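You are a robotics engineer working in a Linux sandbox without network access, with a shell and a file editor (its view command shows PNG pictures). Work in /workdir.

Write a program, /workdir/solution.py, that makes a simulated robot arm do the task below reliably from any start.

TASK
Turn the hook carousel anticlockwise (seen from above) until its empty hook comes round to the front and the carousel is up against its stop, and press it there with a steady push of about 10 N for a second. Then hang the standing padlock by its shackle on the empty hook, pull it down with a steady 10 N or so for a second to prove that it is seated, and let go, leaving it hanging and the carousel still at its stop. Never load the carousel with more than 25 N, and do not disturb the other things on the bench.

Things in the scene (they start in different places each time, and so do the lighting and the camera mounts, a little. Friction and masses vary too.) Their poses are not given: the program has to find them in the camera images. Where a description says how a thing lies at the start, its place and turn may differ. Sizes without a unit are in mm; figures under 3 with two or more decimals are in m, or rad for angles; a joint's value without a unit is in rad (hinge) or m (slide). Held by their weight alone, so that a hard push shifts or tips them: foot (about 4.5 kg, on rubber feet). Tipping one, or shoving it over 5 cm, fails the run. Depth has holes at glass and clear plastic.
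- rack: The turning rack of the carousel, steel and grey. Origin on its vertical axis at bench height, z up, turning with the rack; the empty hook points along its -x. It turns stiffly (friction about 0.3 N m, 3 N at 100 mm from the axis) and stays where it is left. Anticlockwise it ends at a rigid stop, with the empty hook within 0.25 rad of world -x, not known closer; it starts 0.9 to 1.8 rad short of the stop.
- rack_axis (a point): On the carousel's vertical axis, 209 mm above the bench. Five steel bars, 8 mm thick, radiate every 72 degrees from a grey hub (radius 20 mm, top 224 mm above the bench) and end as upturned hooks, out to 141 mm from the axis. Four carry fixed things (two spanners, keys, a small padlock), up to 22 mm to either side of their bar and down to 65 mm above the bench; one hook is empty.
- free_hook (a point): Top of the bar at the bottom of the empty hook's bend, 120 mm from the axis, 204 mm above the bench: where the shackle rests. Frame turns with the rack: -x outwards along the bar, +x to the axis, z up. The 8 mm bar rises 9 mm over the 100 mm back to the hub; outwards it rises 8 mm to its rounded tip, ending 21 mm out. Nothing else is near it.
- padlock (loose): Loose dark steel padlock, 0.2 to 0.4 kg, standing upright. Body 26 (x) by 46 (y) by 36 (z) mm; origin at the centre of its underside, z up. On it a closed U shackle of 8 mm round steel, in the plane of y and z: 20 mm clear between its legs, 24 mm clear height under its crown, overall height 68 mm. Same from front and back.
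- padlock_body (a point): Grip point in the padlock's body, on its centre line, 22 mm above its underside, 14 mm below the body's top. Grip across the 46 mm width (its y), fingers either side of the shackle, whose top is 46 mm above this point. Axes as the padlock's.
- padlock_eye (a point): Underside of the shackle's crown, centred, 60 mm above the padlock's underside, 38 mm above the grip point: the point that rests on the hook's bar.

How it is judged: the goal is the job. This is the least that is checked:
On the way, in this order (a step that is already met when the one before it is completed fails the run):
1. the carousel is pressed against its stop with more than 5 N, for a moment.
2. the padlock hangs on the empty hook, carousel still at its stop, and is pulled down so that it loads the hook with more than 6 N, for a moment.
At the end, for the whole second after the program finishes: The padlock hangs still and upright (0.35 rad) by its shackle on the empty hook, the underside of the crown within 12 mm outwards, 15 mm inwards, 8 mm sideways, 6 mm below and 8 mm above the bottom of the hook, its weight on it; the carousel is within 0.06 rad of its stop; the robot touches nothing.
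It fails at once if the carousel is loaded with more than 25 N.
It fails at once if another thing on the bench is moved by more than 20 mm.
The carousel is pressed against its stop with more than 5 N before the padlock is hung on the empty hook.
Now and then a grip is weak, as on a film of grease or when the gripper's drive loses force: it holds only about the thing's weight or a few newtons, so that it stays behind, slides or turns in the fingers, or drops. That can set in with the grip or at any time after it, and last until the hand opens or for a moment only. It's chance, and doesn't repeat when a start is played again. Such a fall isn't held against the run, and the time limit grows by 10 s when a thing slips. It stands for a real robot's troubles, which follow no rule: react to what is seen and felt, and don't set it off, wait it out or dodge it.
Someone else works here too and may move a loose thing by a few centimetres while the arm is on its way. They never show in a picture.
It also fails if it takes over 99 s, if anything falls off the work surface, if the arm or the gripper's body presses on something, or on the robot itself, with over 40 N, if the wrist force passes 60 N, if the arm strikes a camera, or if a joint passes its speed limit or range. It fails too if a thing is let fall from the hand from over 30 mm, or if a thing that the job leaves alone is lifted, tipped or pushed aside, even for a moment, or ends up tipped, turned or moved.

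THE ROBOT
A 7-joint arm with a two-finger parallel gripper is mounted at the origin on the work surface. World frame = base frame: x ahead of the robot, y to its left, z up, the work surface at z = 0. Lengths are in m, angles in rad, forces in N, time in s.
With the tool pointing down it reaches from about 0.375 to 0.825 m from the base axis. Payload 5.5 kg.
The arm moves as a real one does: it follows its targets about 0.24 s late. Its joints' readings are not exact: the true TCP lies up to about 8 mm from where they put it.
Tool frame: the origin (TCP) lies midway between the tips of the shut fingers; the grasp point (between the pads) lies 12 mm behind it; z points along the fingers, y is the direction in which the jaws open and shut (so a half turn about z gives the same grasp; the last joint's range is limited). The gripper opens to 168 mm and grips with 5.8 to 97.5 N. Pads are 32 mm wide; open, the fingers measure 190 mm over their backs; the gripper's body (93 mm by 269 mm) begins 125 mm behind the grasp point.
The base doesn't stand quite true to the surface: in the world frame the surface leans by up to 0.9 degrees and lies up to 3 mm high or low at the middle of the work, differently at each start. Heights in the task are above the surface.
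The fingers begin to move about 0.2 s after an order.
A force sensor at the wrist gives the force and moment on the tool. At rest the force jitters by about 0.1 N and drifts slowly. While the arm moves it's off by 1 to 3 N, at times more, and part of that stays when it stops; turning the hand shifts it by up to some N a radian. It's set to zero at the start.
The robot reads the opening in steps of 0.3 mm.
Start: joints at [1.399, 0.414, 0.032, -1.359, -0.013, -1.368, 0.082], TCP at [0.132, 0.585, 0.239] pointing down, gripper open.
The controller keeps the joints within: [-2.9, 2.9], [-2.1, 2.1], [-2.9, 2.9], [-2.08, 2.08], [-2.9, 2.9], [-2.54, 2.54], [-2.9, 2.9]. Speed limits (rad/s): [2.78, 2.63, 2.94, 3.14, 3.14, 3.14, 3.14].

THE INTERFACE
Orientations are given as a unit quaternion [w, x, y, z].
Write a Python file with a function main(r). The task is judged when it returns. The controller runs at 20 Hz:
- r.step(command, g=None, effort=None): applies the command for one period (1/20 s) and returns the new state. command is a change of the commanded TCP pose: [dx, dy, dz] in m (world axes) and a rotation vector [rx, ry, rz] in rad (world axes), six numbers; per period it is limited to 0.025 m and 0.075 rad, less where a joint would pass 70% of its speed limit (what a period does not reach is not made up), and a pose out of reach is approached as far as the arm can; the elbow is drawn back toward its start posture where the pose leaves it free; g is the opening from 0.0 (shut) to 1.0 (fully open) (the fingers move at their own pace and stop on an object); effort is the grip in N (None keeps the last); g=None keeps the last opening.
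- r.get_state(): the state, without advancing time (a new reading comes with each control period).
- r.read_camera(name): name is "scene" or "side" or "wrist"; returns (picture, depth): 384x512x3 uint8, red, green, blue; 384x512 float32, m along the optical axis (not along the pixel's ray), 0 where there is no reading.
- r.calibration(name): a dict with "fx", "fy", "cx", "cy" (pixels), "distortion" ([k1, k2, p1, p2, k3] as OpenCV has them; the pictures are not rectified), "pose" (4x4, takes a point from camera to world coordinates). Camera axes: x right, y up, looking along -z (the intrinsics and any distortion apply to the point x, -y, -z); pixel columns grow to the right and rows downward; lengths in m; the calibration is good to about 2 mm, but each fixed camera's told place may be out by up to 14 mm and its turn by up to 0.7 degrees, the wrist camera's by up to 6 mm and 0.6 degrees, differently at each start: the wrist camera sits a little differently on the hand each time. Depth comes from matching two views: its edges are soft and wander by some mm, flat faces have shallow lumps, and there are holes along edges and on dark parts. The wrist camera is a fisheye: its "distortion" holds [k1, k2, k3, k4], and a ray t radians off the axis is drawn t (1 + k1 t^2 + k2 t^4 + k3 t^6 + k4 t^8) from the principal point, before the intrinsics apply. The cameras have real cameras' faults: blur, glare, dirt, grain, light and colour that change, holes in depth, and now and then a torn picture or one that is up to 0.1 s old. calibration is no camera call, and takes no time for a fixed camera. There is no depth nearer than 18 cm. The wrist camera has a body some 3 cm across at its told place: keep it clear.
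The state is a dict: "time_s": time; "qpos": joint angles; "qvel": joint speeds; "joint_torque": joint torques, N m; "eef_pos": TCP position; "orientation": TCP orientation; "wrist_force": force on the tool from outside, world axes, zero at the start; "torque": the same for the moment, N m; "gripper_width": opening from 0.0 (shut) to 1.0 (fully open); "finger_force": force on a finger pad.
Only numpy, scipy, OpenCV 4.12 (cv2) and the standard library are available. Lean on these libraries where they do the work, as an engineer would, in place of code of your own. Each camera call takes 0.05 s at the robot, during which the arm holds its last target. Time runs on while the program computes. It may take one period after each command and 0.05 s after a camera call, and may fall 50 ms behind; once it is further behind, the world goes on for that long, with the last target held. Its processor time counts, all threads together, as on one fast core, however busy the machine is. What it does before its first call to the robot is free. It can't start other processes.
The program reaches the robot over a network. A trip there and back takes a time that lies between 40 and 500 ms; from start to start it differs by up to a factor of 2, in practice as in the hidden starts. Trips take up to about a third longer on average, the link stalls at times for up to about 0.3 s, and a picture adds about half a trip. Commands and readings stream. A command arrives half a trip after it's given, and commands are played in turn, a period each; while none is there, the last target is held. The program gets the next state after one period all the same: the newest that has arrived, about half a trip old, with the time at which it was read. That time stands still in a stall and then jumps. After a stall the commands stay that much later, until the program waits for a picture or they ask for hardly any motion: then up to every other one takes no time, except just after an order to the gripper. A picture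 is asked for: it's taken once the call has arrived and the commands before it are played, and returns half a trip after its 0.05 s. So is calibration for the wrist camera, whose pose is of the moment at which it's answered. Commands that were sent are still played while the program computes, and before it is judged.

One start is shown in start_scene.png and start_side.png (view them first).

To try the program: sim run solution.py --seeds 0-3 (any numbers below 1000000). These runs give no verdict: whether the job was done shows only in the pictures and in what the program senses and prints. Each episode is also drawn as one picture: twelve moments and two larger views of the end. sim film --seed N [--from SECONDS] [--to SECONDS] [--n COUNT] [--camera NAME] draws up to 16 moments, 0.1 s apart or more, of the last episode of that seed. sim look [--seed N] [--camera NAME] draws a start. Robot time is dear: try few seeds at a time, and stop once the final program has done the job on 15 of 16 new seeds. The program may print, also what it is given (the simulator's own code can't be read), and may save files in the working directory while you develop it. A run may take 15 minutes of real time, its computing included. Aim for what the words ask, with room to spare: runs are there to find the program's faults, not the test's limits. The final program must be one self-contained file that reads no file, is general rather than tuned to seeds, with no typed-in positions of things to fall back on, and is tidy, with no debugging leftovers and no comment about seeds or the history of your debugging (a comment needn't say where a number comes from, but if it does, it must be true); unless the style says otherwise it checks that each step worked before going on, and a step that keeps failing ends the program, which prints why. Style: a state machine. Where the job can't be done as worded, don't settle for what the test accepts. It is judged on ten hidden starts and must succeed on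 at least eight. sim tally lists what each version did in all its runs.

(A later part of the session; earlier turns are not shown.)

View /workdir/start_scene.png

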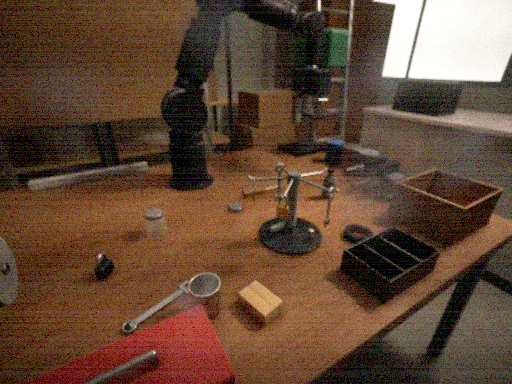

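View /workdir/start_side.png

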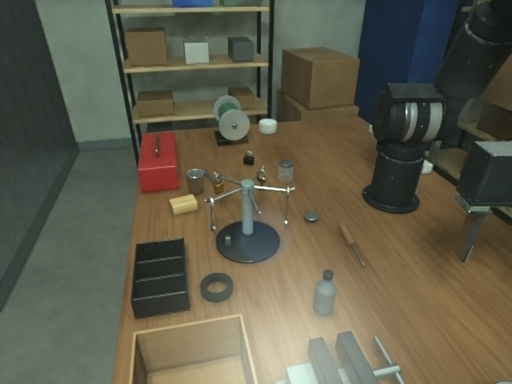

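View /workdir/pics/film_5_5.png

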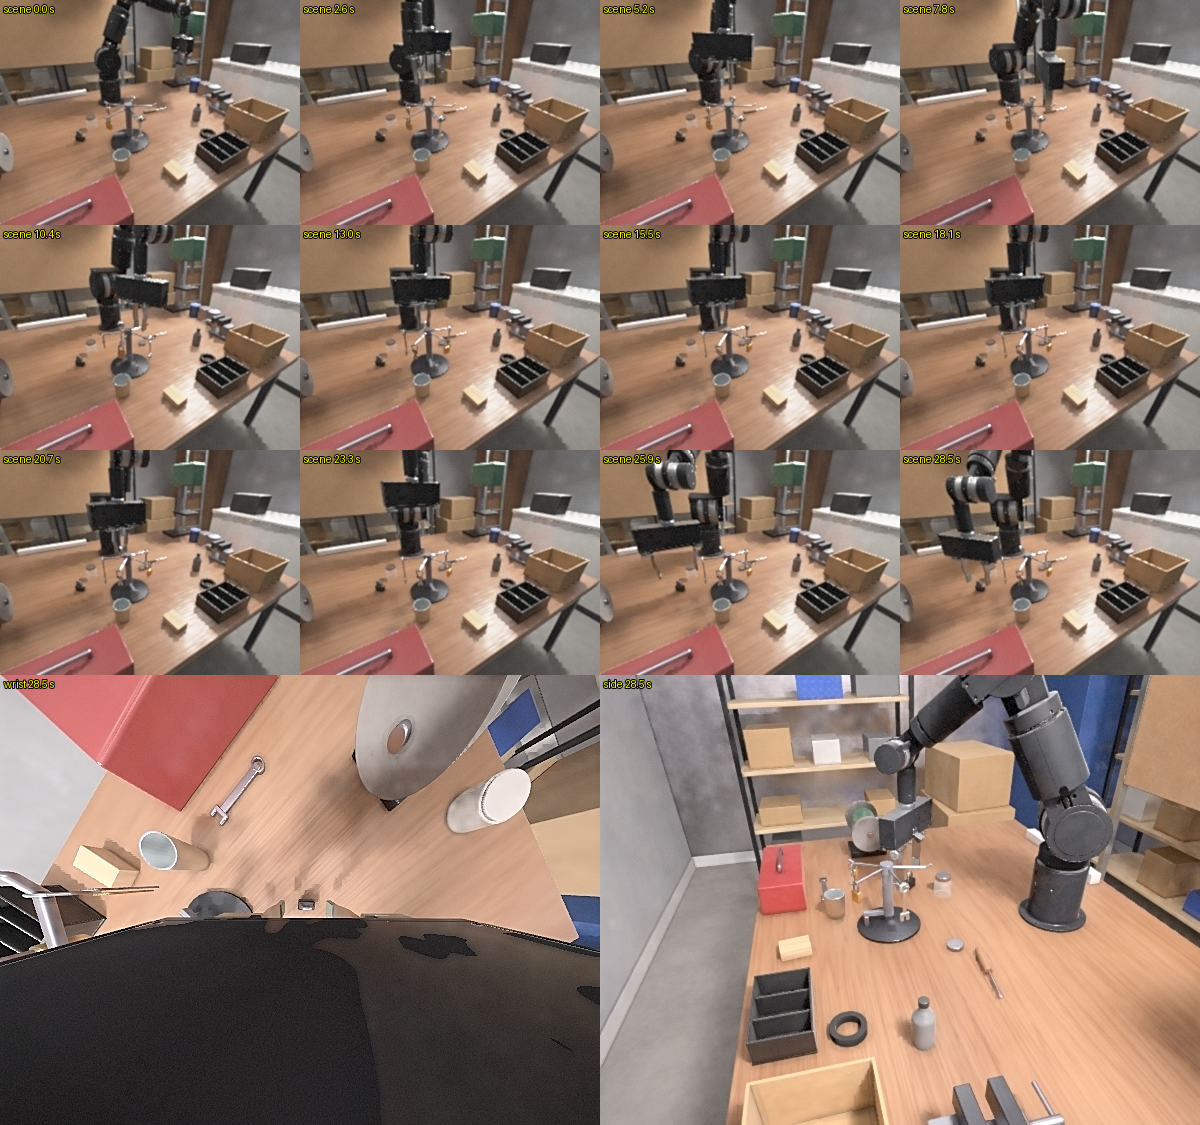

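```bash
cd /workdir; cat > kin.py <<'E'
import numpy as np,pickle
from scipy.spatial.transform import Rotation as R
from scipy.optimize import least_squares
np.set_printoptions(precision=4,suppress=True,linewidth=150)
def fk(q,x,sg):
    Rm=np.eye(3);p=np.zeros(3);ps=[]
    off=[[0,0,0],[x[0],0,x[1]],[0,0,0],[x[2],x[3],x[4]],[0,0,0],[x[5],x[6],x[7]],[0,0,0]]
    for i in range(7):
        p=p+Rm@off[i];ps.append(p)
        Rm=Rm@R.from_rotvec(np.array([0,0,1.] if i%2==0 else [0,sg[i//2],0])*q[i]).as_matrix()
    return p+Rm@x[8:11],Rm@R.from_euler('z',x[11]).as_matrix(),ps
if __name__=='__main__':
  S=[]
  for k in (1,2,3): S+=[l[2] for l in pickle.load(open(f'data/a{k}.pkl','rb'))['log'][::8]]
  for sg in [(1,-1,-1),(1,-1,1)]:
    def f(x):
        o=[]
        for s in S:
            p,Rm,_=fk(s['qpos'],x,sg);o+=list(p-s['eef_pos'])+list(.3*(R.from_matrix(Rm)*R.from_quat(s['orientation'],scalar_first=True).inv()).as_rotvec())
        return np.r_[o,1e-3*x[[0,2,3,5,6,8,9]]]
    r=least_squares(f,[0,.3,0,0,.4,0,0,.4,0,0,.4,3.]);print(sg,r.x,np.std(r.fun))
E
python3 kin.py
```

```text
(1, -1, -1) [-0.0246 -0.411  -0.0159 -0.0491  0.5357  0.0917 -0.0007  0.432   0.0008  0.0057 -0.3317  3.1416] 0.002931292408640882
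(1, -1, 1) [-0.0253 -0.2439 -0.0288 -0.0398  0.5355 -0.2324  0.0015  0.4402  0.0045 -0.0061 -0.1651  3.1407] 0.3301524793874239
```

```bash
cd /workdir; cat > an3.py <<'E'
exec(open('an1.py').read().split('rows=[]')[0])
ims=[]
for k in (0,1,2,3):
  o=pickle.load(open(f'data/a{k}.pkl','rb'))
  L=o['w'][:2] if k else [(o['wrist'][0],f,o['s']) for f in o['wrist'][1][:2]]
  row=[]
  for c,f,s in L:
    P=cloud(c,f[1],True)[f[1]>0]
    Rt=R.from_quat(s['orientation'],scalar_first=True).as_matrix()
    T=(P-s['eef_pos'])@Rt*1000
    out=[]
    for sg in(1,-1):
        F=T[(abs(sg*T[:,1]-88)<18)&(T[:,2]<15)&(abs(T[:,0])<30)]
        pad=F[(F[:,2]>-33)&(F[:,2]<-10)&(abs(F[:,0])<8)]
        y=np.median(pad[:,1]);G=F[(abs(F[:,1]-y)<2)]
        fr=F[(F[:,2]<-10)&(sg*(F[:,1]-y)>2)&(F[:,2]>-40)]
        up=F[(F[:,2]<-54)&(abs(F[:,0])<10)]
        out.append([y,np.percentile(F[F[:,2]<-8,0],90),np.median(fr[:,0]),len(fr),np.percentile(G[:,2],95),np.percentile(G[:,2],5),np.percentile(G[:,2],50),len(G)])
        im=np.zeros((400,240,3),np.uint8)
        for p in F:
            col=cv2.applyColorMap(np.uint8([[np.clip(128+sg*(p[1]-y)*20,0,255)]]),cv2.COLORMAP_TURBO)[0,0]
            cv2.circle(im,(int(120+4*p[0]),int(320+4*p[2])),3,col.tolist(),-1)
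        cv2.line(im,(0,320),(240,320),(255,255,255));cv2.line(im,(184,0),(184,400),(255,255,255))
        row.append(im)
    print(k,np.round(out[0],1),np.round(out[1],1))
  ims.append(np.hstack(row))
cv2.imwrite('m.png',np.vstack([np.hstack(ims[:2]),np.hstack(ims[2:])]))
E
python3 an3.py
```

View /workdir/m.png

```text
0 [ 81.9  11.5  12.2  25.   -9.9 -46.4 -31.7 134. ] [-84.2  11.6  11.6  14.  -12.6 -49.  -35.6 118. ]
0 [ 82.2  11.6  11.5  26.   -9.7 -46.4 -31.4 139. ] [-83.8  11.4  10.8  20.  -15.9 -47.9 -34.8 107. ]
1 [ 83.   18.   18.4   7.   -5.6 -45.  -26.8 138. ] [-83.8  19.8  19.9  14.   -9.3 -43.1 -31.1 108. ]
1 [ 83.2  18.1  18.1  10.   -8.1 -51.5 -31.1 159. ] [-83.6  20.2  20.3  15.  -11.2 -43.1 -29.9 105. ]
2 [ 82.   16.5  16.8  13.   -0.9 -41.4 -25.  154. ] [-85.5  15.9  15.7  17.   -2.4 -40.9 -27.1 114. ]
2 [ 81.6  16.4  16.5  13.   -4.1 -40.4 -25.2 127. ] [-85.1  16.4  16.5  19.   -8.9 -40.6 -28.  105. ]
3 [ 82.6  13.8  13.9  17.  -11.7 -48.2 -32.8 147. ] [-84.2  14.1  14.1  20.  -14.5 -58.  -42.2 150. ]
3 [ 83.1  14.2  14.4  11.  -12.1 -48.6 -33.2 158. ] [-84.1  14.7  15.1  15.  -15.3 -54.4 -39.6 138. ]
```

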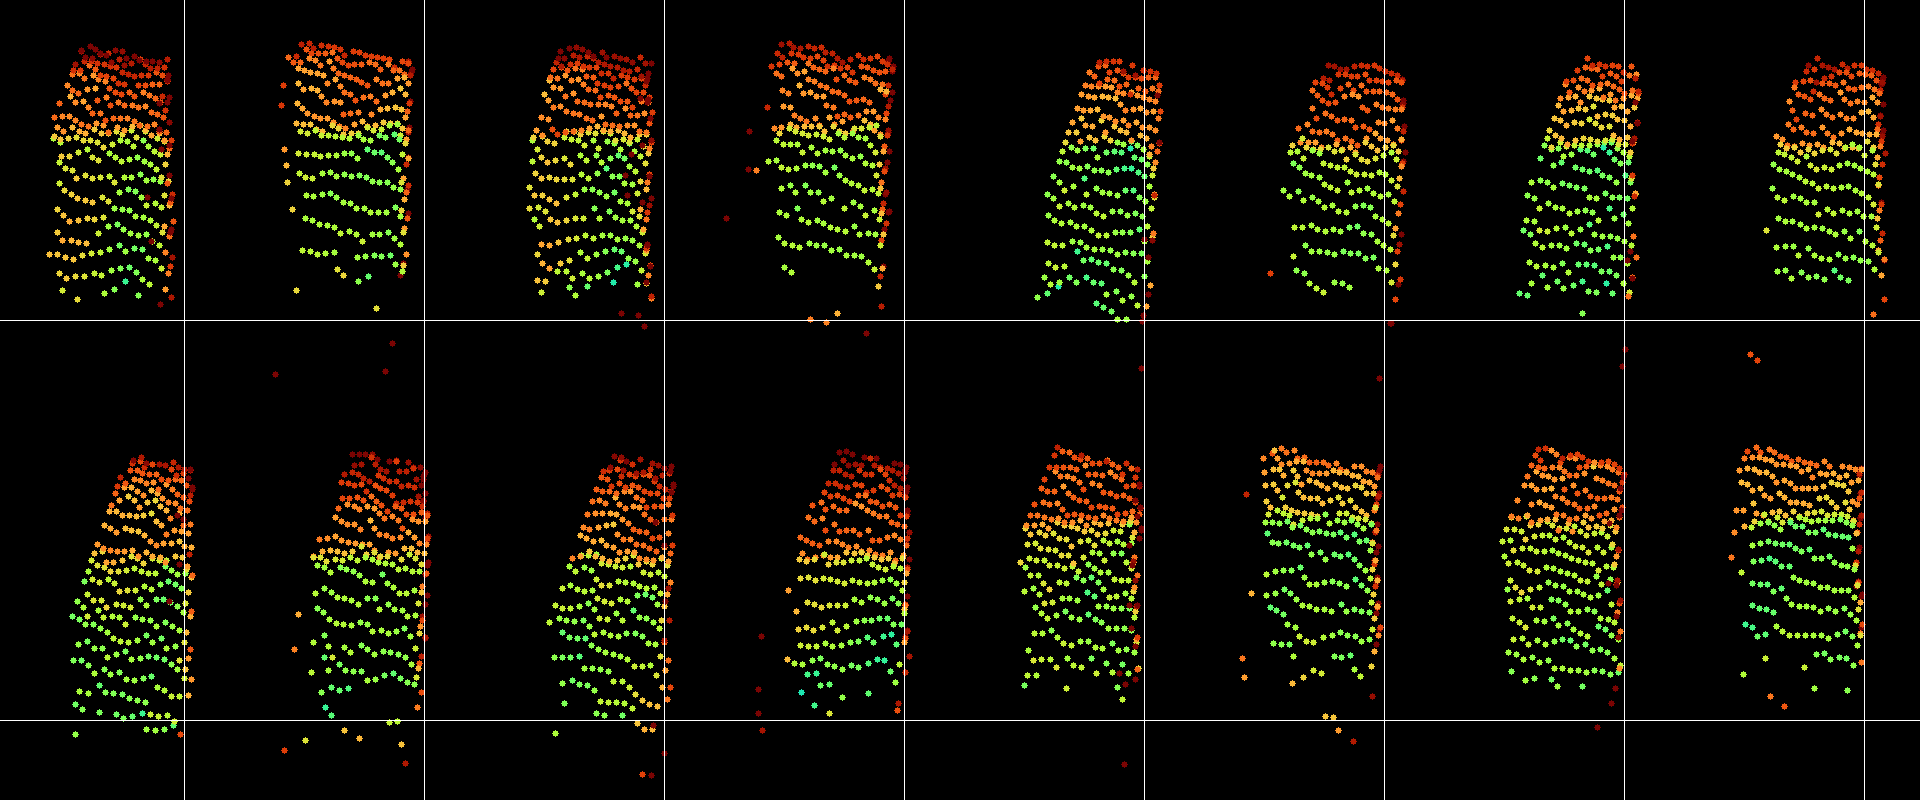

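```bash
cd /workdir; cat > solution.py <<'E'
"""Turn the hook carousel to its stop, press it there, and hang the padlock on the empty hook."""
from collections import Counter, deque
from dataclasses import dataclass

import cv2
import numpy as np
from scipy import ndimage
from scipy.optimize import least_squares, minimize
from scipy.spatial.transform import Rotation

DT = 0.05
UP = np.array([0.0, 0.0, 1.0])

# Gripper, in the tool frame.
STROKE = 0.168
PAD_HALF = 0.016
PAD_LENGTH = 0.045
FINGER_THICKNESS = 0.011
GRASP_BACK = 0.012
BODY_HALF = np.array([0.0465, 0.1345])
BODY_BACK = 0.137
SOFT_GRIP, FIRM_GRIP = 5.8, 70.0

# Carousel; heights are above the bench.
HUB_TOP = 0.224
HOOK_RADIUS, HOOK_TOP, TIP_RADIUS = 0.120, 0.204, 0.141
HOOK_PITCH = 2 * np.pi / 5
STOP_SPREAD = 0.25
START_SHORT = (0.9, 1.8)

# Padlock, in its own frame.
LOCK_BODY = np.array([0.026, 0.046, 0.036])
LOCK_EYE, LOCK_TOP = 0.060, 0.068
SHACKLE_BEND, SHACKLE_ROD = 0.014, 0.004

PUSH_FORCE = 10.0
PULL_FORCE = 11.5
CLEAR_HEIGHT = 0.265


class StepFailed(Exception):
    def __init__(self, reason, resume):
        super().__init__(reason)
        self.resume = resume


# ---------------------------------------------------------------- geometry

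def frame(position=(0, 0, 0), rotation=Rotation.identity()):
    pose = np.eye(4)
    pose[:3, :3], pose[:3, 3] = rotation.as_matrix(), position
    return pose


def apply(pose, points):
    return points @ pose[:3, :3].T + pose[:3, 3]


def rotation_of(pose):
    return Rotation.from_matrix(pose[:3, :3])


def hand_down(yaw, lean=0.0):
    """Fingers down, camera side towards `yaw`, wrist leaning to that side by `lean`."""
    return Rotation.from_euler("ZYX", [yaw, lean, np.pi])


def wrap(angle, period=2 * np.pi):
    return (angle + period / 2) % period - period / 2


def heading(angle):
    return np.array([np.cos(angle), np.sin(angle), 0.0])


def bearing(vector):
    return np.arctan2(vector[1], vector[0])


def shifted(pose, offset):
    return frame(offset) @ pose


def box_distance(points, centre, half):
    q = np.abs(points - centre) - half
    return np.linalg.norm(np.maximum(q, 0), axis=-1) + np.minimum(q.max(axis=-1), 0)


def lock_distance(points):
    """Signed distance from the padlock's surface of points given in its frame."""
    body = box_distance(points, UP * LOCK_BODY[2] / 2, LOCK_BODY / 2)
    x, y, z = np.moveaxis(points, -1, 0)
    above_bend = np.maximum(z - (LOCK_TOP - SHACKLE_ROD - SHACKLE_BEND), 0)
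    shackle = np.sqrt(x ** 2 + (np.hypot(y, above_bend) - SHACKLE_BEND) ** 2
                      + np.minimum(z - LOCK_BODY[2], 0) ** 2) - SHACKLE_ROD
    return np.minimum(body, shackle)


# ---------------------------------------------------------------- arm

class Arm:
    """Keeps the commanded pose and streams smooth, force-guarded motion."""

    def __init__(self, robot):
        self.robot = robot
        self.state = robot.get_state()
        self.target = self.pose
        self.recent = deque([self.state], maxlen=5)

    @property
    def pose(self):
        return frame(self.state["eef_pos"],
                     Rotation.from_quat(self.state["orientation"], scalar_first=True))

    @property
    def time(self):
        return self.state["time_s"]

    @property
    def opening(self):
        return self.state["gripper_width"] * STROKE

    def mean(self, key, count=5):
        return np.mean([s[key] for s in list(self.recent)[-count:]], axis=0)

    def step(self, target=None, opening=None, effort=None):
        """One control period. Returns whether a new reading arrived."""
        target = self.target if target is None else target
        turn = (rotation_of(target) * rotation_of(self.target).inv()).as_rotvec()
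        command = np.r_[target[:3, 3] - self.target[:3, 3], turn]
        before = self.time
        self.state = self.robot.step(command, None if opening is None else opening / STROKE, effort)
        self.target = target
        if self.time > before:
            self.recent.append(self.state)
        return self.time > before

    def wait(self, seconds):
        end = self.time + seconds
        while self.time < end:
            self.step()

    def settle(self, timeout=2.0):
        """Waits until the arm is seen at rest on its target."""
        end = self.time + timeout
        while self.time < end:
            self.step()
            error = np.linalg.norm(self.state["eef_pos"] - self.target[:3, 3])
            if error < 0.002 and np.abs(self.mean("qvel", 2)).max() < 0.012:
                return True
        if error > 0.004:
            self.target = self.pose
        return error <= 0.004

    def follow(self, path, seconds, abort=None):
        """Runs along path(0..1) with a soft start and end. False if `abort` cut it short."""
        count = max(int(seconds / DT), 4)
        speed = np.minimum(np.minimum(np.arange(1, count + 1), np.arange(count, 0, -1)), count / 4)
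        for u in np.cumsum(speed) / speed.sum():
            self.step(path(u))
            if abort and abort():
                return False
        return True

    def move(self, goal, speed=0.3, spin=1.0, abort=None):
        start = self.target
        shift = goal[:3, 3] - start[:3, 3]
        turn = rotation_of(start).inv() * rotation_of(goal)
        seconds = 1.35 * max(np.linalg.norm(shift) / speed, turn.magnitude() / spin, 0.25)
        return self.follow(lambda u: frame(start[:3, 3] + u * shift, rotation_of(start) * turn ** u),
                           seconds, abort)

    def creep(self, goal, speed, lead, abort):
        """Straight move into possible contact. The target never gets more than `lead` ahead of the
        last position read, which bounds the force however late the readings are."""
        end = self.time + 3.0 + 4 * np.linalg.norm(goal - self.target[:3, 3]) / speed
        offset = self.target[:3, 3] - self.mean("eef_pos", 3)
        while self.time < end:
            rest = goal - self.target[:3, 3]
            distance = np.linalg.norm(rest)
            if distance < 1e-6:
                return True
            ahead = (self.target[:3, 3] - self.mean("eef_pos", 2) - offset) @ rest / distance
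            advance = np.clip(lead - ahead, 0, min(speed * DT, distance))
            self.step(shifted(self.target, rest / distance * advance))
            if abort():
                return False
        return False

    def grip(self, opening, effort=None):
        """Moves the fingers and waits until they have arrived or stopped on something."""
        self.step(opening=opening, effort=effort)
        start = self.time
        while self.time < start + 3.0:
            self.step()
            still = np.ptp([s["gripper_width"] for s in self.recent]) * STROKE < 0.0005
            if still and (abs(self.opening - opening) < 0.002 or self.time > start + 1.0):
                break

    def force_guard(self, limit):
        """A test that trips once the wrist force differs by `limit` from what it is now."""
        bias = self.mean("wrist_force")
        return lambda: np.linalg.norm(self.mean("wrist_force", 2) - bias) > limit

    def hold_force(self, direction, measure, wanted, compliance, travel):
        """Pushes along `direction` until measure() has stayed near `wanted` for over a second.
        Returns the mean force, or None if that takes too long or more than `travel`."""
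        start, since, forces = self.target[:3, 3], self.time, []
        end = self.time + 9.0
        while self.time < end and (self.target[:3, 3] - start) @ direction < travel:
            error = wanted - measure()
            if not self.step(shifted(self.target, direction * compliance * np.clip(error, -20, 6))):
                while not self.step():
                    pass
            if abs(error) > 1.5:
                since, forces = self.time, []
            forces.append(wanted - error)
            if self.time - since > 1.2:
                return np.mean(forces)
        return None


# ---------------------------------------------------------------- cameras

class View:
    """One picture as points in the world, with their heights above the fitted bench plane."""

    def __init__(self, picture, depth, rays, pose):
        self.grey = cv2.cvtColor(picture, cv2.COLOR_RGB2GRAY)
        self.valid = depth > 0
        self.eye = pose[:3, 3]
        self.rays = rays @ pose[:3, :3].T.astype(np.float32)
        self.cloud = self.rays * depth[..., None] + self.eye.astype(np.float32)
        self.points = self.cloud[self.valid]
        self.plane = self.fit_bench(self.points[::7])
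        self.heights = self.height(self.points)

    @staticmethod
    def fit_bench(points):
        points = points[(np.abs(points[:, 2]) < 0.04) & (np.hypot(points[:, 0] - 0.3, points[:, 1]) < 0.7)]
        basis = np.c_[points[:, :2], np.ones(len(points))]
        inliers = np.ones(len(points), bool)
        for tolerance in (0.015, 0.008, 0.005, 0.004, 0.004):
            plane = np.linalg.lstsq(basis[inliers], points[inliers, 2], rcond=None)[0]
            inliers = np.abs(basis @ plane - points[:, 2]) < tolerance
        return plane

    def bench(self, xy):
        return xy[..., :2] @ self.plane[:2] + self.plane[2]

    def height(self, points):
        return points[..., 2] - self.bench(points)


class Camera:
    def __init__(self, robot, name):
        self.robot, self.name = robot, name
        calibration = robot.calibration(name)
        self.pose = np.array(calibration["pose"])
        matrix = np.array([[calibration["fx"], 0, calibration["cx"]],
                           [0, calibration["fy"], calibration["cy"]], [0, 0, 1]])
        pixels = np.dstack(np.meshgrid(np.arange(512.0), np.arange(384.0))).reshape(-1, 1, 2)
        model = cv2.fisheye if name == "wrist" else cv2
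        flat = model.undistortPoints(pixels, matrix, np.asarray(calibration["distortion"], float))
        flat = np.clip(flat.reshape(384, 512, 2), -20, 20)
        self.rays = np.dstack([flat[..., 0], -flat[..., 1], -np.ones((384, 512))]).astype(np.float32)

    def view(self):
        return View(*self.robot.read_camera(self.name), self.rays, self.pose)


class WristCamera(Camera):
    def __init__(self, robot, arm):
        super().__init__(robot, "wrist")
        self.arm = arm
        self.mount = np.linalg.inv(arm.pose) @ self.pose

    def view(self):
        picture, depth = self.robot.read_camera(self.name)
        self.arm.step()
        return View(picture, depth, self.rays, self.arm.pose @ self.mount)

    def calibrate_on_fingers(self, frames=3):
        """Corrects the mount so that the wide-open finger pads appear where they are."""
        depths = [self.robot.read_camera(self.name)[1] for _ in range(frames)]
        points = np.vstack([apply(self.mount, (self.rays * d[..., None])[d > 0]) for d in depths])
        offsets = []
        for side in (1, -1):
            x, y, z = (points * [1, side, 1]).T
            finger = (np.abs(y - STROKE / 2) < 0.016) & (np.abs(x) < 0.03) & (z < -0.015)
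            if finger.sum() < 100:
                return False
            front = np.percentile(x[finger], 90)
            face = finger & (x < front - 0.004)
            y, z = y[face], z[face]
            fits = []
            for pad_top in np.arange(-0.010, 0.010, 0.0005) - PAD_LENGTH:
                above = z < pad_top
                basis = np.c_[np.ones(len(z)), above, above * (pad_top - z)]
                profile = np.linalg.lstsq(basis, y, rcond=None)[0]
                fits.append((np.abs(basis @ profile - y).mean(), pad_top, profile[0]))
            _, pad_top, pad_face = min(fits)
            offsets.append([front - PAD_HALF, side * (pad_face - STROKE / 2), pad_top + PAD_LENGTH])
        self.mount = shifted(self.mount, -np.mean(offsets, axis=0))
        print("cal", np.round(np.array(offsets) * 1000, 1).tolist())
        return True


# ---------------------------------------------------------------- perception

@dataclass
class Rack:
    base: np.ndarray      # the axis at bench height
    slope: np.ndarray     # of the bench
    angles: np.ndarray    # world bearings of the five hooks
    loads: np.ndarray     # per hook, how many points show something hanging on it
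    seen: np.ndarray      # per hook, whether its end is in view

    def point(self, angle, radius, height):
        out = radius * heading(angle)
        return self.base + out + UP * (height + out[:2] @ self.slope)

    def nearest(self, angle):
        return angle + min(wrap(self.angles - angle), key=abs)

    def hull(self):
        """Points that outline the bars and whatever may hang on them."""
        bar = [(r, 0, HOOK_TOP + 0.008) for r in np.linspace(0, TIP_RADIUS, 15)]
        load = [(r, side, z) for r in (0.110, 0.130) for side in (-0.022, 0, 0.022)
                for z in np.linspace(0.065, 0.215, 11)]
        return np.array([self.point(a, r, z) + side * heading(a + np.pi / 2)
                         for a in self.angles for r, side, z in bar + load])


def find_hub_roughly(view):
    """The place in reach with most points at the heights of the carousel's column and hub."""
    points, heights = view.points, view.heights
    edges = [np.arange(0.3, 0.95, 0.005), np.arange(-0.45, 0.45, 0.005)]
    layers = []
    for low, high in ((0.07, 0.13), (0.13, 0.19), (0.19, 0.235)):
        counts = np.histogram2d(*points[(heights > low) & (heights < high), :2].T, edges)[0]
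        layers.append(ndimage.gaussian_filter(counts, 3))
    score = layers[2] * np.sqrt((layers[0] + 0.01) * (layers[1] + 0.01))
    i, j = np.unravel_index(score.argmax(), score.shape)
    return np.array([edges[0][i], edges[1][j]]) if layers[2][i, j] > 0.03 else None


def fit_rack(view, guess):
    """Fits hub and bars to a wrist view from above; None if they are not there."""
    near = (np.linalg.norm(view.points[:, :2] - guess[:2], axis=1) < 0.22) & (view.heights > 0.06)
    points, heights = view.points[near].astype(float), view.heights[near]
    flat = points[:, 0] + 1j * points[:, 1]
    top = np.abs(heights - HUB_TOP) < 0.007
    centre = complex(*guess[:2])
    for radius in (0.07, 0.04, 0.024, 0.024, 0.024):
        hub = top & (np.abs(flat - centre) < radius)
        if hub.sum() < 60:
            return None
        centre = flat[hub].mean()
    base_z = np.median(points[top & (np.abs(flat - centre) < 0.014), 2]) - HUB_TOP
    radii = np.abs(flat - centre)
    bars = flat[(np.abs(heights - 0.205) < 0.011) & (radii > 0.03) & (radii < 0.105)]
    if len(bars) < 100:
        return None

    def off_bar(x):
        arms = bars - complex(x[0], x[1])
        return np.abs(arms) * np.sin(wrap(np.angle(arms) - x[2], HOOK_PITCH))

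    first = np.angle(np.exp(5j * np.angle(bars - centre)).sum()) / 5
    fit = least_squares(off_bar, [centre.real, centre.imag, first], loss="soft_l1", f_scale=0.002)
    if np.median(np.abs(fit.fun)) > 0.004 or abs(complex(*fit.x[:2]) - centre) > 0.006:
        return None
    angles = (fit.x[2] + HOOK_PITCH * np.arange(5)) % (2 * np.pi)
    local = (flat - complex(*fit.x[:2])) * np.exp(-1j * angles)[:, None]
    aside = np.abs(local.imag)
    end = (np.abs(local.real - HOOK_RADIUS) < 0.012) & (aside < 0.025) & (heights < 0.23)
    loads = (end & (aside > 0.007) & (heights > 0.19)).sum(axis=1)
    return Rack(np.r_[fit.x[:2], base_z], view.plane[:2], angles, loads, end.sum(axis=1) > 10)


def find_lock_candidates(view, rack):
    """Small, dark, free-standing things of the padlock's height: (misfit, x, y, yaw), best first."""
    heights = view.height(view.cloud)
    reach = np.linalg.norm(view.cloud[..., :2], axis=-1)
    raised = view.valid & (heights > 0.016) & (heights < 0.16) & (reach > 0.3) & (reach < 0.85)
    points, heights, grey = view.cloud[raised], heights[raised], view.grey[raised]
    cell = 0.006
    index = tuple(np.floor((points[:, :2] + 0.9) / cell).astype(int).T)
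    grid = np.zeros((301, 301), bool)
    grid[index] = True
    labels = ndimage.label(ndimage.binary_dilation(grid), np.ones((3, 3)))[0][index]
    bench = view.valid.copy()
    bench[view.valid] = np.abs(view.heights) < 0.006
    bench_points, bench_grey = view.cloud[bench][::3, :2], view.grey[bench][::3]
    found = []
    for label in np.flatnonzero(np.bincount(labels) >= 10):
        member = labels == label
        xy, middle = points[member, :2], np.median(heights[member])
        centre = np.median(xy, axis=0)
        spread, axes = np.linalg.eigh(np.cov(xy.T))
        narrow, wide = np.sqrt(12 * spread)
        around = np.linalg.norm(bench_points - centre, axis=1) < 0.08
        if wide > 0.09 or around.sum() < 10 or np.linalg.norm(centre - rack.base[:2]) < 0.11:
            continue
        darkness = np.median(grey[member]) / np.median(bench_grey[around])
        misfit = np.linalg.norm([(middle - 0.036) / 0.006, (narrow - 0.028) / 0.010,
                                 (wide - 0.048) / 0.012, max(darkness - 0.45, 0) / 0.2])
        if misfit < 4:
            found.append((misfit, *centre, bearing(axes[:, 0])))
    return sorted(found)


def fit_standing_lock(view, guess):
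    """Pose of the standing padlock near `guess` (x, y), from its outline and surface points."""
    drop = (view.bench(guess) + 0.03 - view.eye[2]) / np.minimum(view.rays[..., 2], -1e-3)
    region = np.linalg.norm(view.eye[:2] + view.rays[..., :2] * drop[..., None] - guess, axis=-1) < 0.075
    heights = view.height(view.cloud)
    solid = region & view.valid & (heights > 0.018) & (heights < 0.075)
    labels, count = ndimage.label(ndimage.binary_closing(solid, iterations=2))
    blobs = [view.cloud[solid & (labels == k)].astype(float) for k in range(1, count + 1)]
    blobs = [b for b in blobs if len(b) > 30]
    if not blobs:
        return None
    points = min(blobs, key=lambda b: np.linalg.norm(b[:, :2].mean(axis=0) - guess))
    centre = points[:, :2].mean(axis=0)
    yaw = bearing(np.linalg.eigh(np.cov(points[:, :2].T))[1][:, 0])

    def pose(x):
        return frame([x[0], x[1], view.bench(x)], Rotation.from_euler("z", x[2]))

    fit = least_squares(lambda x: lock_distance(apply(np.linalg.inv(pose(x)), points)),
                        [*centre, yaw], loss="soft_l1", f_scale=0.002, x_scale=[1, 1, 50])
    print("lockfit", len(points), centre.round(4), round(yaw, 2), fit.x.round(4), np.abs(fit.fun).mean().round(4))
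    return pose(fit.x) if np.abs(fit.fun).mean() < 0.005 else None


def hand_clearance(hand, obstacles):
    """Least gap between the obstacles and the gripper's body as it comes in along the fingers."""
    local = apply(np.linalg.inv(hand), obstacles)
    return box_distance(local, [0, 0, -BODY_BACK - 0.2], [*BODY_HALF, 0.2]).min()


# ---------------------------------------------------------------- the job

class Job:
    """The state machine. Each state is a method that returns the next one, or None at the end."""

    ATTEMPTS = 3
    PUSH_RADIUS, PUSH_HEIGHT, PUSH_OPENING = 0.095, 0.186, 0.034
    GRASP_OPENING = 0.085

    def __init__(self, robot):
        self.robot = robot
        self.arm = Arm(robot)
        self.wrist = WristCamera(robot, self.arm)
        self.hub_guess = None
        self.rack = None
        self.hook = None          # world bearing of the empty hook
        self.candidates = []
        self.lock = None          # the padlock's pose on the bench
        self.held = None          # the padlock's pose in the tool frame
        self.empty_force = None
        self.weight = None

    def run(self):
        state, failures = self.calibrate, Counter()
        while state:
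            print(f"{self.arm.time:5.1f} s  {state.__name__}")
            try:
                state = state()
            except StepFailed as failure:
                failures[state.__name__] += 1
                print(f"         failed: {failure}")
                if failures[state.__name__] >= self.ATTEMPTS:
                    print(f"Giving up: {state.__name__} keeps failing ({failure}).")
                    return
                state = failure.resume
        print("Done: the padlock hangs on the empty hook, with the carousel at its stop.")

    # ---- finding the carousel

    def calibrate(self):
        if not self.wrist.calibrate_on_fingers():
            raise StepFailed("the wrist camera does not see the fingers", self.calibrate)
        return self.locate_carousel

    def locate_carousel(self):
        for name in ("scene", "side"):
            self.hub_guess = find_hub_roughly(Camera(self.robot, name).view())
            if self.hub_guess is not None:
                return self.find_empty_hook
        raise StepFailed("no carousel in the fixed cameras", self.locate_carousel)

    def survey(self, hook=np.pi):
        """Looks at the carousel from above its front. Returns the view, or None."""
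        spot = np.r_[self.hub_guess, CLEAR_HEIGHT] + 0.16 * heading(hook)
        self.arm.move(frame(spot, hand_down(hook - np.pi)), speed=0.4)
        self.arm.settle()
        return self.look_at_rack()

    def look_at_rack(self):
        for _ in range(3):
            view = self.wrist.view()
            rack = fit_rack(view, self.hub_guess)
            if rack:
                self.rack, self.hub_guess = rack, rack.base[:2]
                print("rack", rack.base.round(4), rack.angles.round(3), rack.loads, rack.seen)
                return view
        return None

    def find_empty_hook(self):
        view = self.survey()
        if not view:
            raise StepFailed("no rack under the wrist camera", self.locate_carousel)
        rack = self.rack
        short = np.pi - rack.angles
        possible = (short > START_SHORT[0] - STOP_SPREAD - 0.1) & (short < START_SHORT[1] + STOP_SPREAD + 0.1)
        options = sorted(np.flatnonzero(possible), key=lambda k: rack.loads[k])
        best = options[0]
        if not rack.seen[options].all() or any(rack.loads[k] < 2 * rack.loads[best] + 3 for k in options[1:]):
            raise StepFailed("cannot tell which hook is empty", self.find_empty_hook)
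        self.hook = rack.angles[best]
        self.candidates = find_lock_candidates(view, rack)
        return self.straddle_bar

    # ---- turning it

    def astride(self, angle, height=PUSH_HEIGHT, ahead=0.0):
        """Hand pose with a finger on either side of the bar at `angle`, moved `ahead` across it."""
        spot = self.rack.point(angle, self.PUSH_RADIUS, height) + ahead * heading(angle + np.pi / 2)
        return frame(spot, hand_down(angle - np.pi))

    def straddle_bar(self):
        arm, above = self.arm, self.astride(self.hook, 0.245)
        arm.step(opening=self.PUSH_OPENING, effort=SOFT_GRIP)
        arm.move(above)
        arm.settle()
        guard = arm.force_guard(6.0)
        if not (arm.move(self.astride(self.hook), speed=0.06, abort=guard) and arm.settle()) or guard():
            arm.move(above)
            arm.grip(STROKE)
            raise StepFailed("the fingers met something above the bar", self.find_empty_hook)
        return self.turn_to_stop

    def finger_push(self):
        """The finger reading is the mean of both pads, and only one of them pushes."""
        return 2 * self.arm.mean("finger_force", 2)

    def turn_to_stop(self):
        """One pad pushes the bar round. At the weakest grip that finger gives way at about 12 N,
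        so the stop is met softly however late the arm reacts."""
        arm, angle, rate = self.arm, self.hook, 0.0
        gap = self.PUSH_OPENING / 2 - 0.004
        guard = arm.force_guard(17.0)
        arm.move(self.astride(angle, ahead=gap), speed=0.04)
        while self.finger_push() < 8.5 and not guard():
            if angle > np.pi + STOP_SPREAD + 0.25:
                self.leave_bar(angle)
                raise StepFailed("the carousel met no stop", self.find_empty_hook)
            rate = min(rate + 0.06, np.interp(np.pi - STOP_SPREAD - angle, [0, 0.2], [0.11, 0.5]))
            angle += rate * DT
            if not arm.step(self.astride(angle, ahead=gap)):
                while not arm.step():
                    pass
        reached = arm.state["eef_pos"] - self.rack.base
        yielded = (arm.opening - self.PUSH_OPENING) / 2
        self.hook = np.pi + wrap(bearing(reached) - np.pi) - np.arctan2(gap + yielded, self.PUSH_RADIUS)
        arm.move(self.astride(self.hook, ahead=gap + 0.001))
        if abs(self.hook - np.pi) > STOP_SPREAD + 0.1:
            self.leave_bar(self.hook)
            raise StepFailed("the carousel jammed short of its stop", self.find_empty_hook)
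        return self.press_stop

    def press_stop(self):
        self.arm.wait(0.6)
        force = self.arm.hold_force(heading(self.hook + np.pi / 2), self.finger_push, PUSH_FORCE,
                                    compliance=1.0e-5, travel=0.012)
        if force is None:
            raise StepFailed("no steady push on the stop", self.turn_to_stop)
        print(f"         pressed with {force:.1f} N", self.hook)
        self.leave_bar(self.hook)
        return self.check_stop

    def leave_bar(self, angle):
        self.arm.move(self.astride(angle), speed=0.04)
        self.arm.move(self.astride(angle, CLEAR_HEIGHT), speed=0.15)
        self.arm.step(opening=STROKE, effort=FIRM_GRIP)

    def check_stop(self):
        view = self.survey(self.hook)
        if not view:
            raise StepFailed("no rack under the wrist camera", self.check_stop)
        pressed, self.hook = self.hook, self.rack.nearest(self.hook)
        if abs(self.hook - pressed) > 0.1:
            raise StepFailed("the hook is not where it was pressed", self.straddle_bar)
        self.candidates = sorted(self.candidates + find_lock_candidates(view, self.rack))
        print(np.round(self.candidates, 3))
        return self.find_padlock

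    # ---- fetching the padlock

    def find_padlock(self):
        if not self.candidates:
            raise StepFailed("no padlock in sight", self.check_stop)
        spot = np.array(self.candidates[0][1:3])
        self.candidates = [c for c in self.candidates if np.linalg.norm(c[1:3] - spot) > 0.03]
        yaw = bearing(spot)
        hover = frame(np.r_[spot, self.rack.base[2] + 0.14] - 0.04 * heading(yaw), hand_down(yaw))
        self.arm.step(opening=self.GRASP_OPENING)
        self.arm.move(shifted(hover, UP * (CLEAR_HEIGHT - 0.14)), speed=0.4)
        self.arm.move(hover)
        self.arm.settle()
        self.lock = fit_standing_lock(self.wrist.view(), spot)
        if self.lock is None:
            self.arm.move(shifted(hover, UP * (CLEAR_HEIGHT - 0.14)))
            raise StepFailed("the thing looked at is not the padlock", self.find_padlock)
        return self.grasp_padlock

    def plan_grasp(self):
        """The most upright grip across the body that keeps the gripper clear of the carousel."""
        hull, plans = self.rack.hull(), []
        grip_point = apply(self.lock, UP * 0.025)
        outward = bearing(grip_point)
        for yaw in bearing(self.lock[:3, 0]) + np.array([0, np.pi]):
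            twist = abs(wrap(yaw - outward))
            for lean in np.radians([0, 8, 16, 24, 30, 36]) if twist < 2.5 else ():
                rotation = hand_down(yaw, lean)
                hand = frame(grip_point + rotation.apply([-0.004, 0, GRASP_BACK]), rotation)
                gap = hand_clearance(hand, hull)
                plans.append((100 * max(0.018 - gap, 0) + lean + 0.05 * twist, gap, hand))
        _, gap, hand = min(plans, key=lambda plan: plan[0])
        print("grasp gap", gap, rotation_of(hand).as_euler("ZYX").round(2))
        return hand if gap > 0.006 else None

    def grasp_padlock(self):
        arm = self.arm
        for _ in range(3):
            hand = self.plan_grasp()
            if hand is None:
                raise StepFailed("no room for the gripper at the padlock", self.find_padlock)
            ready = hand @ frame([0, 0, -0.085])
            if np.abs(ready - arm.target)[:3, 3].max() < 0.006 and np.abs(ready - arm.target).max() < 0.15:
                break
            arm.move(ready, speed=0.2)
            arm.settle()
            self.lock = fit_standing_lock(self.wrist.view(), self.lock[:2, 3])
            if self.lock is None:
                raise StepFailed("lost sight of the padlock", self.check_stop)
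        guard = arm.force_guard(7.0)
        arm.move(ready)
        if not (arm.move(hand, speed=0.08, abort=guard) and arm.settle()) or guard():
            arm.move(ready)
            raise StepFailed("the hand met something on the way down", self.grasp_padlock)
        self.empty_force = arm.mean("wrist_force")
        arm.grip(0.0, FIRM_GRIP)
        if abs(arm.opening - LOCK_BODY[1]) > 0.003:
            arm.grip(self.GRASP_OPENING)
            arm.move(ready)
            raise StepFailed(f"the fingers closed to {arm.opening * 1000:.0f} mm", self.grasp_padlock)
        self.held = np.linalg.inv(hand) @ self.lock
        if self.held[:3, 0] @ [1, 0, 0] < 0:
            self.held = self.held @ frame(rotation=Rotation.from_euler("z", np.pi))
        self.held[1, 3] = 0.0
        self.wrist.view()
        arm.move(hand @ frame([0, 0, -0.1]), speed=0.15)
        return self.carry_padlock

    def holding(self, radius, height):
        """Hand pose that holds the padlock upright on the hook's line, its underside at `height`."""
        lock = frame(self.rack.point(self.hook, radius, height), Rotation.from_euler("z", self.hook - np.pi))
        return lock @ np.linalg.inv(self.held)

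    def carry_padlock(self):
        arm = self.arm
        arm.move(shifted(arm.target, UP * (CLEAR_HEIGHT - arm.target[2, 3])))
        front = frame(self.rack.point(self.hook, 0.17, CLEAR_HEIGHT), hand_down(self.hook - np.pi))
        arm.move(front)
        arm.move(shifted(front, -0.035 * UP))
        arm.settle()
        self.weight = (self.empty_force - arm.mean("wrist_force"))[2]
        print("weight", self.weight)
        if not self.look_at_rack():
            raise StepFailed("no rack under the wrist camera", self.carry_padlock)
        self.hook = self.rack.nearest(self.hook)
        return self.thread_shackle

    def thread_shackle(self):
        arm = self.arm
        arm.move(self.holding(0.175, 0.157), speed=0.15)
        arm.move(self.holding(0.153, 0.157), speed=0.05)
        arm.settle()
        arm.wait(0.2)
        self.hang_bias = arm.mean("wrist_force")
        guard = arm.force_guard(4.0)
        for radius, height in ((0.134, 0.157), (HOOK_RADIUS, 0.150)):
            if not arm.creep(self.holding(radius, height)[:3, 3], 0.008, 0.003, guard):
                arm.move(self.holding(0.175, 0.157), speed=0.03)
                raise StepFailed("the padlock met the hook", self.carry_padlock)
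        return self.pull_padlock

    def pull_padlock(self):
        arm = self.arm

        def pull():
            return (arm.mean("wrist_force", 2) - self.hang_bias)[2]

        arm.creep(self.holding(HOOK_RADIUS, 0.134)[:3, 3], 0.004, 0.0015, lambda: pull() > 2.0)
        print("seat at", (arm.pose[:3, 3] - self.holding(HOOK_RADIUS, HOOK_TOP - LOCK_EYE)[:3, 3]).round(4))
        force = arm.hold_force(-UP, pull, PULL_FORCE, compliance=0.7e-5, travel=0.008)
        print("pull", force, arm.mean("wrist_force") - self.hang_bias)
        arm.hold_force(-UP, pull, 3, compliance=0.7e-5, travel=0.008)
        return self.release_padlock

    def release_padlock(self):
        arm = self.arm
        arm.grip(self.GRASP_OPENING)
        arm.move(shifted(arm.target, UP * (CLEAR_HEIGHT - arm.target[2, 3])), speed=0.12)
        return self.check_result

    def check_result(self):
        self.survey(self.hook)
        return None


def main(r):
    Job(r).run()
E
cat > rec.py <<'E'
"""Development wrapper: runs solution.py and records all that it sent and sensed."""
import pickle, os, time, traceback, sys, types, io, numpy as np
class Rec:
    def __init__(s,r): s.r=r; s.log=[]; s.pics=[]; s.cal={}; s.last=None
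    def step(s,c,g=None,e=None):
        s.last=s.r.step(c,g,e); s.log.append((np.array(c),g,e,s.last)); return s.last
    def get_state(s): return s.r.get_state()
    def calibration(s,n):
        s.cal[n]=s.r.calibration(n); return s.cal[n]
    def read_camera(s,n):
        f=s.r.read_camera(n); s.pics.append((n,f,len(s.log))); return f
m=types.ModuleType('sol'); sys.modules['sol']=m
exec(compile(open('/workdir/solution.py').read(),'solution.py','exec'),m.__dict__)
if os.path.exists('/workdir/patch.py'): exec(open('/workdir/patch.py').read(),m.__dict__)
def main(r):
    R=Rec(r); s0=r.get_state(); marks=[]; job=None
    def pr(*a):
        marks.append((len(R.log),len(R.pics),' '.join(map(str,a)))); print(*a)
    m.print=pr
    name='/workdir/data/r_%d_%d.pkl'%(time.time()%1e6,int(abs(s0['qvel'][0])*1e7)%1000)
    print(name)
    try:
        job=m.Job(R); job.run()
    except Exception: print(traceback.format_exc())
    finally:
        with open(name,'wb') as f: pickle.dump(dict(log=R.log,pics=R.pics,cal=R.cal,s0=s0,marks=marks,mount=job.wrist.mount if job else None),f)
E
cat > off1.py <<'E'
import pickle,time,numpy as np
from solution import *
class Fake:
    def __init__(s,c,f): s.c,s.f=c,f
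    def calibration(s,n): return s.c
    def read_camera(s,n): return s.f
for k in (0,1,2,3):
    o=pickle.load(open(f'data/a{k}.pkl','rb'))
    for n in('scene','side'):
        t=time.process_time();g=find_hub_roughly(Camera(Fake(o[n][0],o[n][1][0]),n).view());print(k,n,g,time.process_time()-t)
    if not k: continue
    for c,f,s in o['w']:
        t=time.process_time();C=Camera(Fake(c,f),'wrist');t1=time.process_time();v=C.view();t2=time.process_time();rk=fit_rack(v,g);t3=time.process_time()
        if rk: print(rk.base.round(4),rk.angles.round(3),rk.loads,rk.seen);R_=rk
        cs=find_lock_candidates(v,rk or Rack(np.r_[g,0],0,0,0,0));print(np.round(cs,3).tolist(),np.round([t1-t,t2-t1,t3-t2,time.process_time()-t3],3))
        if cs: fit_standing_lock(v,np.array(cs[0][1:3]))
E
python3 off1.py
```

```text
0 scene [ 0.63  -0.065] 0.07430992700000005
0 side [ 0.62  -0.045] 0.06308777300000012
1 scene [ 0.555 -0.09 ] 0.06676048099999998
1 side [ 0.55  -0.065] 0.0731904619999999
[[2.467, 0.81, 0.248, -3.128], [2.73, 0.81, 0.18, -2.781], [3.689, 0.344, 0.231, -2.939]] [0.034 0.013 0.002 0.026]
lockfit 214 [0.8174 0.2745] -2.76 [ 0.8157  0.2761 -2.8471] 0.0132
[ 0.5536 -0.0788  0.0011] [0.024 1.281 2.538 3.794 5.051] [23  1 12  6  5] [ True  True  True  True  True]
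[[0.681, 0.425, -0.306, -1.05]] [0.026 0.013 0.006 0.023]
lockfit 72 [ 0.4248 -0.3064] -0.96 [ 0.4242 -0.3127 -0.7629] 0.0019
[ 0.556  -0.0799 -0.0006] [0.025 1.282 2.538 3.795 5.051] [29  0 21  8  2] [ True  True  True  True  True]
[[0.729, 0.43, -0.306, 2.374]] [0.032 0.01  0.007 0.028]
lockfit 75 [ 0.4295 -0.3063] 2.36 [ 0.4273 -0.3128  2.4404] 0.0019
[ 0.5547 -0.0866 -0.0012] [0.022 1.279 2.535 3.792 5.048] [16  0  0  4  7] [ True False  True  True  True]
[[0.465, 0.427, -0.32, 2.359]] [0.024 0.009 0.004 0.026]
lockfit 75 [ 0.4263 -0.319 ] 2.41 [ 0.4228 -0.3189  2.3466] 0.0017
2 scene [ 0.55 -0.01] 0.062494396000000396
2 side [0.55 0.01] 0.043677919999999926
[[0.6, 0.449, 0.462, -0.937], [3.101, 0.342, 0.235, 2.847]] [0.014 0.007 0.001 0.018]
lockfit 80 [0.4482 0.4627] -0.93 [ 0.4472  0.4672 -0.8922] 0.0015
[0.551  0.0066 0.0028] [0.424 1.681 2.938 4.194 5.451] [25  0 17  1  9] [ True  True  True  True  True]
[[1.273, 0.444, 0.458, 2.638], [2.759, 0.315, 0.165, -1.974], [2.853, 0.713, 0.303, -0.953], [3.255, 0.708, 0.369, -1.813]] [0.025 0.012 0.006 0.025]
lockfit 65 [0.4442 0.4605] 2.65 [0.4445 0.4641 2.6127] 0.0034
[0.552  0.0056 0.0017] [0.431 1.688 2.944 4.201 5.458] [22  0  0  4  9] [ True  True False  True  True]
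[[0.895, 0.444, 0.456, 2.573]] [0.025 0.011 0.008 0.027]
lockfit 67 [0.4444 0.4576] 2.5 [0.4439 0.4625 2.3398] 0.0024
[ 5.492e-01 -5.000e-04  5.000e-04] [0.426 1.683 2.939 4.196 5.453] [9 0 0 8 4] [ True False False  True  True]
[[3.323, 0.565, 0.62, -1.012], [3.658, 0.325, -0.74, -1.826]] [0.027 0.01  0.005 0.02 ]
lockfit 56 [0.5924 0.6321] -1.42 [ 0.5949  0.6331 -1.6224] 0.0058
3 scene [ 0.7   -0.125] 0.05868116300000015
3 side [ 0.685 -0.085] 0.04942643899999988
[] [0.029 0.011 0.002 0.019]
[ 0.6905 -0.1094  0.0104] [5.94  0.913 2.17  3.427 4.683] [ 7 26  0 16  1] [ True  True  True  True  True]
[[0.613, 0.626, -0.365, -0.844], [3.9, 0.812, -0.244, 2.921]] [0.03  0.01  0.007 0.021]
lockfit 90 [ 0.6262 -0.3653] -0.85 [ 0.6273 -0.3692 -0.9104] 0.0022
[ 0.691 -0.11   0.008] [5.941 0.915 2.172 3.428 4.685] [ 9 23  0  0  6] [ True  True  True False  True]
[[0.749, 0.628, -0.367, -0.924]] [0.028 0.011 0.006 0.021]
lockfit 89 [ 0.6267 -0.3666] -0.9 [ 0.6266 -0.372  -1.0105] 0.002
[ 0.6878 -0.1139  0.0085] [5.941 0.915 2.172 3.428 4.685] [ 2 17  2 19  4] [ True  True False  True  True]
[[0.606, 0.618, -0.371, -0.875], [1.879, 0.561, 0.62, -1.905], [3.589, 0.753, -0.21, -1.365]] [0.025 0.009 0.008 0.025]
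lockfit 87 [ 0.6192 -0.3715] -0.86 [ 0.6251 -0.3726 -0.9427] 0.0017
```

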